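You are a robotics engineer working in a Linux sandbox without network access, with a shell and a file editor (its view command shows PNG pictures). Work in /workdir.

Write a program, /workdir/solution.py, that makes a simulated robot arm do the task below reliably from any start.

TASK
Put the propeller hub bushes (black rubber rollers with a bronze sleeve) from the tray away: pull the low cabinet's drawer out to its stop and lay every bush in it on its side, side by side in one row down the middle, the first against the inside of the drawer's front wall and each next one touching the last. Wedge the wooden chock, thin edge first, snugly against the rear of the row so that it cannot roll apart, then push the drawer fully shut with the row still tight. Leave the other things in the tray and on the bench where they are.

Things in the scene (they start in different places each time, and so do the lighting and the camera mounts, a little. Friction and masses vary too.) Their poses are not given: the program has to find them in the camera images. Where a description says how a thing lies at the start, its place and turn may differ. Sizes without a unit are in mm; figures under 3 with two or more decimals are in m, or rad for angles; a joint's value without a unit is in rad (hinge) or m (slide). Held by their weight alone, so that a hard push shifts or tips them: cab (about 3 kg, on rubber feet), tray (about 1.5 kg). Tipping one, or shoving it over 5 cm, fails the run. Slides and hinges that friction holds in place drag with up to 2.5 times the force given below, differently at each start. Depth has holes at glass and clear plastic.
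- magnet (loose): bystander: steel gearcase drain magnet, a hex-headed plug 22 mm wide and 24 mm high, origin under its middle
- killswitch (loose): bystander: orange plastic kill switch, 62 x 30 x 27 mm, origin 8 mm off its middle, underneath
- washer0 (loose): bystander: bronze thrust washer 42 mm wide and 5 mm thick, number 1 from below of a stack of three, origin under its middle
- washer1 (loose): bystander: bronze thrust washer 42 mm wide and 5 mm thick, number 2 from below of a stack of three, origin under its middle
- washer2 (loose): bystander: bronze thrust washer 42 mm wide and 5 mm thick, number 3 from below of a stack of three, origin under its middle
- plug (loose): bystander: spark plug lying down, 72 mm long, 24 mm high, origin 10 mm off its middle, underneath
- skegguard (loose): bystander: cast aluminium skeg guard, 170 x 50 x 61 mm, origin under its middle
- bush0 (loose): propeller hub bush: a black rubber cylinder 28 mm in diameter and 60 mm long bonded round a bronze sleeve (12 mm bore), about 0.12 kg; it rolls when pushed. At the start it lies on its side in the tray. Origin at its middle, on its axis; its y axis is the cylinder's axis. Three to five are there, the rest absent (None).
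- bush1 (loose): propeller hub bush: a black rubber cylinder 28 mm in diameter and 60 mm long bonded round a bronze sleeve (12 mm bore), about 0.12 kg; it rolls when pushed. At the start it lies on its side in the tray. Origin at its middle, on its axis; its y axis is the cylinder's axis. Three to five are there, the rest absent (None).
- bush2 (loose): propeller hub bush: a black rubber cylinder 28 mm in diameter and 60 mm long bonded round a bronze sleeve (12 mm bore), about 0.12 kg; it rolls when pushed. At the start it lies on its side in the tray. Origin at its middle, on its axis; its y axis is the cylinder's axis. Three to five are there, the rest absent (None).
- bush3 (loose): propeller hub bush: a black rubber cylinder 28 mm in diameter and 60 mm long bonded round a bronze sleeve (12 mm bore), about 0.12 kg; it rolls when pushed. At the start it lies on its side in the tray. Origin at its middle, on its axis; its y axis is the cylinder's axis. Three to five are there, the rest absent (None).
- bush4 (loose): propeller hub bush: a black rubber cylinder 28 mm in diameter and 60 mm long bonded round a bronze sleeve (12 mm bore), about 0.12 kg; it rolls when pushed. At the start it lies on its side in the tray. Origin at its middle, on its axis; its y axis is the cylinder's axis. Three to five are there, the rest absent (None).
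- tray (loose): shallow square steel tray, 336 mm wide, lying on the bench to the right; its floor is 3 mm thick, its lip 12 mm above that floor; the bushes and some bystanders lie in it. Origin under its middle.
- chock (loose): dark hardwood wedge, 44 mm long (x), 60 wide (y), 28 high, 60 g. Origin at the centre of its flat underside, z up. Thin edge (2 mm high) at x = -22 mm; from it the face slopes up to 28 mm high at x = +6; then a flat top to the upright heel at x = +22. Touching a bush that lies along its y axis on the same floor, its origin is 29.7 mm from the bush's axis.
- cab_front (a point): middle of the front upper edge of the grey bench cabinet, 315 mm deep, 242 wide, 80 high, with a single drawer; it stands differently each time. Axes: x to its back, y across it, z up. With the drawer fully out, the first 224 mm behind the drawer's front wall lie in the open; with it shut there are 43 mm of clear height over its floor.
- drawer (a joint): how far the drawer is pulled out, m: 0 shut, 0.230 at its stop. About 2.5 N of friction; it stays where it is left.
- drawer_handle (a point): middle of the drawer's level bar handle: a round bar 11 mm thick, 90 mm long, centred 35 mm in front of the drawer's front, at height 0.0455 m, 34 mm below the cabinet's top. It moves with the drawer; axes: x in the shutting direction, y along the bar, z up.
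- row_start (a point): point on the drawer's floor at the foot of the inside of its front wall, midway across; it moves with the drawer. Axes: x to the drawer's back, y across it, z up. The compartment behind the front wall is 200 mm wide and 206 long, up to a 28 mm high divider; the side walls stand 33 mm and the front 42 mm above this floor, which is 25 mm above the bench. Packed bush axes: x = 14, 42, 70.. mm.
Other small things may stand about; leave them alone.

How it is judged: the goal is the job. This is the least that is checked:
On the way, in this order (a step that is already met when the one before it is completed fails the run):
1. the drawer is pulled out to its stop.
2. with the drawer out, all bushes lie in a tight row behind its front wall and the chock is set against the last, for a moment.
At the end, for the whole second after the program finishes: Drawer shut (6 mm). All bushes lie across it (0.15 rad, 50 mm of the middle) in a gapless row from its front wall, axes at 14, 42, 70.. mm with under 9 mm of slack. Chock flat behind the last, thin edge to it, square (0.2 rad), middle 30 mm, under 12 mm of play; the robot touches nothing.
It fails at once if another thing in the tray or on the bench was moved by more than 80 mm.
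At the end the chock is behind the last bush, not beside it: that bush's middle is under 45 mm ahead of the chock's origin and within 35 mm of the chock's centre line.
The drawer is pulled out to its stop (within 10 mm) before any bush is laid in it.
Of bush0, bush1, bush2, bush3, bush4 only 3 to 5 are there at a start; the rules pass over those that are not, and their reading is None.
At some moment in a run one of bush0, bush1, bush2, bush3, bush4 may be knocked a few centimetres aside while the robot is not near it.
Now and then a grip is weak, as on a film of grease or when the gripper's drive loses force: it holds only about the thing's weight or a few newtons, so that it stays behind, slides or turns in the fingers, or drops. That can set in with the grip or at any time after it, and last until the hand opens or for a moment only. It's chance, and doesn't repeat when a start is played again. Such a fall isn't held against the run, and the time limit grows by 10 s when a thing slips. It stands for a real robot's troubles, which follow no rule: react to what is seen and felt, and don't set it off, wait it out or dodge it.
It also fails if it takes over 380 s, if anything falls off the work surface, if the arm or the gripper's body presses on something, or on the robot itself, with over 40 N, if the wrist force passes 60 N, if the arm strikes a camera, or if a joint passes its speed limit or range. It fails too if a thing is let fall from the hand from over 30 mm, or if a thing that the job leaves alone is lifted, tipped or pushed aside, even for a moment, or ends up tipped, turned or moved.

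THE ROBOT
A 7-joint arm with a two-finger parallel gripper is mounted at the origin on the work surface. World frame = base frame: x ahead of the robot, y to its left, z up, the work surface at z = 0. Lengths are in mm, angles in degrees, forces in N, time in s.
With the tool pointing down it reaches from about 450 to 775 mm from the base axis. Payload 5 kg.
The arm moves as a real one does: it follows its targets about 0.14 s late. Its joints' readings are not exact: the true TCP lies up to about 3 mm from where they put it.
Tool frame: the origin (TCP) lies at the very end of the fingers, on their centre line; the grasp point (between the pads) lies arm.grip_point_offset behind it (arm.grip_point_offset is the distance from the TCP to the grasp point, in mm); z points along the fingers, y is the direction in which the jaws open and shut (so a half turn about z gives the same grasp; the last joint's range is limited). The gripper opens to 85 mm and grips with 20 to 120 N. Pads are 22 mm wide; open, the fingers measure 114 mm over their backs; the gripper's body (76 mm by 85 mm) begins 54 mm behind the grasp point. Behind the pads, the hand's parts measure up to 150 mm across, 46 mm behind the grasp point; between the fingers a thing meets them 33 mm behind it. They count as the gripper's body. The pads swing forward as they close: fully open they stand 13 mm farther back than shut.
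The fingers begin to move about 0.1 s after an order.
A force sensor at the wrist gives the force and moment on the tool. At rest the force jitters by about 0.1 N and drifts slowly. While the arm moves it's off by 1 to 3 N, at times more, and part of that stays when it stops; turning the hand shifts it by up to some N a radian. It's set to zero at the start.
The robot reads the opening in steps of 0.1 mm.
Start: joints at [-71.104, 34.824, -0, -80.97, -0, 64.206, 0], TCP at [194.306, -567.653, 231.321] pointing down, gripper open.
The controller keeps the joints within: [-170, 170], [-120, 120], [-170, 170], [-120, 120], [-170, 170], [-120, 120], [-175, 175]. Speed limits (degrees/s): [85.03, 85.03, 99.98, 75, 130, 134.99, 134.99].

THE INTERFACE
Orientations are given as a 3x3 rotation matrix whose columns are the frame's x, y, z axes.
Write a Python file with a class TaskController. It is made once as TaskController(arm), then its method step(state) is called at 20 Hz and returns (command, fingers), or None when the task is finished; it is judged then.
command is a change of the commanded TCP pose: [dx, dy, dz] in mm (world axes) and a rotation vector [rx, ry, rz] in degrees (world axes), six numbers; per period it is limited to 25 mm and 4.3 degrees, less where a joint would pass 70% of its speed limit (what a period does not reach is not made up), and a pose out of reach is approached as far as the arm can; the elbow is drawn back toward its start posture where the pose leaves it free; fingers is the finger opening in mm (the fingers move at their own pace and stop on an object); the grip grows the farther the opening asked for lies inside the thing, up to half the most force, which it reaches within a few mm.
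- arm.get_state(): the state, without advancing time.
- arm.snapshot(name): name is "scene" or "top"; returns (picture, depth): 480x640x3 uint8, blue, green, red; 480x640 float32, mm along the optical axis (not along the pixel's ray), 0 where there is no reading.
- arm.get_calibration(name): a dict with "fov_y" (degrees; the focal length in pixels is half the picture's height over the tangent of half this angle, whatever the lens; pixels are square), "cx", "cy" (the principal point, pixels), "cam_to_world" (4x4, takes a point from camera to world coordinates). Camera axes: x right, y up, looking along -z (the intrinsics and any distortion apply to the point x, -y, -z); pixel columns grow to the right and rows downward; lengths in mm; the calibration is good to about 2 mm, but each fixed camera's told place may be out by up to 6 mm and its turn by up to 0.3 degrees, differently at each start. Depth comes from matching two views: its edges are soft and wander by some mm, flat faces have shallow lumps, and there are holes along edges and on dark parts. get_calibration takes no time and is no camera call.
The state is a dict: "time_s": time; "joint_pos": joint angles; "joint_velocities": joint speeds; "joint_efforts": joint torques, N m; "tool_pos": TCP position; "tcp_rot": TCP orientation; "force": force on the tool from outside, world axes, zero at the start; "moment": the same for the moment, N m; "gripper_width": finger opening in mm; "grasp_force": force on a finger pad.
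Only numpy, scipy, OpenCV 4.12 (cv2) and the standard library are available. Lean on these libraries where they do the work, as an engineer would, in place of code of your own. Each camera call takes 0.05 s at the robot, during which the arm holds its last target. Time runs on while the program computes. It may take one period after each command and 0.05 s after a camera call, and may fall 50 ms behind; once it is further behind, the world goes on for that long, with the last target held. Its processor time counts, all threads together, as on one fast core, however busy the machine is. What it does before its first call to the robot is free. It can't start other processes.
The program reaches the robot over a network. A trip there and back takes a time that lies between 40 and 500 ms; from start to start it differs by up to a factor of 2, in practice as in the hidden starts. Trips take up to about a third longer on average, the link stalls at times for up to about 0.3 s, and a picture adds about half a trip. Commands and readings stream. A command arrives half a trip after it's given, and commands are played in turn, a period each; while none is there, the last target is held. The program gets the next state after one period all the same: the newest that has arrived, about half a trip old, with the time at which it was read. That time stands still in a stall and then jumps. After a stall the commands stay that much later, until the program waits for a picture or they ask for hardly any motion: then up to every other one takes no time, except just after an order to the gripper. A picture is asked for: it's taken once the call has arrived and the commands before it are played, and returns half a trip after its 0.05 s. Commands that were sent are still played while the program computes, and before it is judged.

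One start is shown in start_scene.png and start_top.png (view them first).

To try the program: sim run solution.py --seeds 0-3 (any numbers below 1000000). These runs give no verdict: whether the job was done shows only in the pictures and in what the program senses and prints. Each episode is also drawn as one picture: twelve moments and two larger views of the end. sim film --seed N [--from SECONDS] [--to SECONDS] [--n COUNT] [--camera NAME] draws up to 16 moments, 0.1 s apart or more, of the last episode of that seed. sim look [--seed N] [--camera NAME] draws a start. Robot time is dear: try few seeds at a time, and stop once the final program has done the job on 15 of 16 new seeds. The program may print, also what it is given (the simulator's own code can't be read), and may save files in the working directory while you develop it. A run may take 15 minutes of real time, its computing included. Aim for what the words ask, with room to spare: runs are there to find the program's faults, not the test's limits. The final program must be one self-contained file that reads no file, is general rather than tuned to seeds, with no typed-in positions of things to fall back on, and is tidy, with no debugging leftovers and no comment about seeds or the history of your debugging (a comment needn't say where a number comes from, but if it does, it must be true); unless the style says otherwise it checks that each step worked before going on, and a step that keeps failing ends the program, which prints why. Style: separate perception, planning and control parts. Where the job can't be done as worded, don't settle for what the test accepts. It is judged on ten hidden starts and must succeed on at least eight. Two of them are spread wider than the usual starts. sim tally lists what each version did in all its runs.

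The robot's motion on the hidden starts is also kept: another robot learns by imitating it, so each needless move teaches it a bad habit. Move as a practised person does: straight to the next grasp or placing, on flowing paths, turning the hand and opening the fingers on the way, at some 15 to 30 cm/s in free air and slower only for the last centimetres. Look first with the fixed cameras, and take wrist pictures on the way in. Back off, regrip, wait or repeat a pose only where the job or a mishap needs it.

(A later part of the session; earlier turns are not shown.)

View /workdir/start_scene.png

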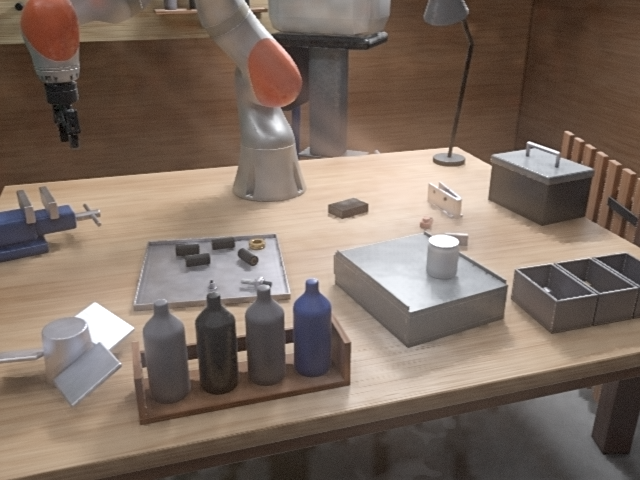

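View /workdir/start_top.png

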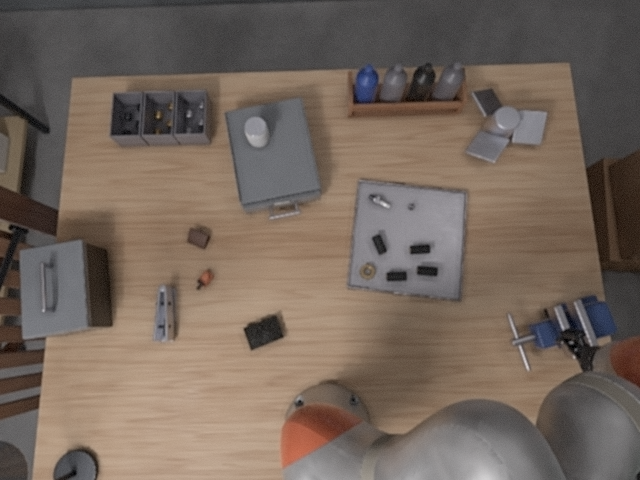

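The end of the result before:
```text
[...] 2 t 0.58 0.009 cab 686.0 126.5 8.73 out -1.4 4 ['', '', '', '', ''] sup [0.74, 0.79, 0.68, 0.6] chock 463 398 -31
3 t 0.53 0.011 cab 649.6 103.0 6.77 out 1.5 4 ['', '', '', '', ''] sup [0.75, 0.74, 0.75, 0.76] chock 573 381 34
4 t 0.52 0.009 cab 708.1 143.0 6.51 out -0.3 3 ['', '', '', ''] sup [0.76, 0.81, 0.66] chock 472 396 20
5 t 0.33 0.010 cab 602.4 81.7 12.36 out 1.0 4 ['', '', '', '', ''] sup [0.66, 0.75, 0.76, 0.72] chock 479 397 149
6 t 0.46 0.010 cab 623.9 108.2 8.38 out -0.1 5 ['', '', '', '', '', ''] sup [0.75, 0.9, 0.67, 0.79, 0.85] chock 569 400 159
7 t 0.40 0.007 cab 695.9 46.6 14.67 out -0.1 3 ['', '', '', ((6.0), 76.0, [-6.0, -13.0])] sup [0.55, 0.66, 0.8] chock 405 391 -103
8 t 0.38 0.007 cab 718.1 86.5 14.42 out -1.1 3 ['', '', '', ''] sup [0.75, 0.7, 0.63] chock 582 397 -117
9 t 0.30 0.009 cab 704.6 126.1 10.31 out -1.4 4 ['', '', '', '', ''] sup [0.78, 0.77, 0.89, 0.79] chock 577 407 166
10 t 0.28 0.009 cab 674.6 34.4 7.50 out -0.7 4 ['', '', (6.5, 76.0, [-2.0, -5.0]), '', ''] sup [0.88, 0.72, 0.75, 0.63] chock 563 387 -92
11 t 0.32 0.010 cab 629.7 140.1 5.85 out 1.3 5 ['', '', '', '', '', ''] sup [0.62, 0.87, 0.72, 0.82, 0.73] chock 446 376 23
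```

View /workdir/pics/a.png

View /workdir/pics/b.png

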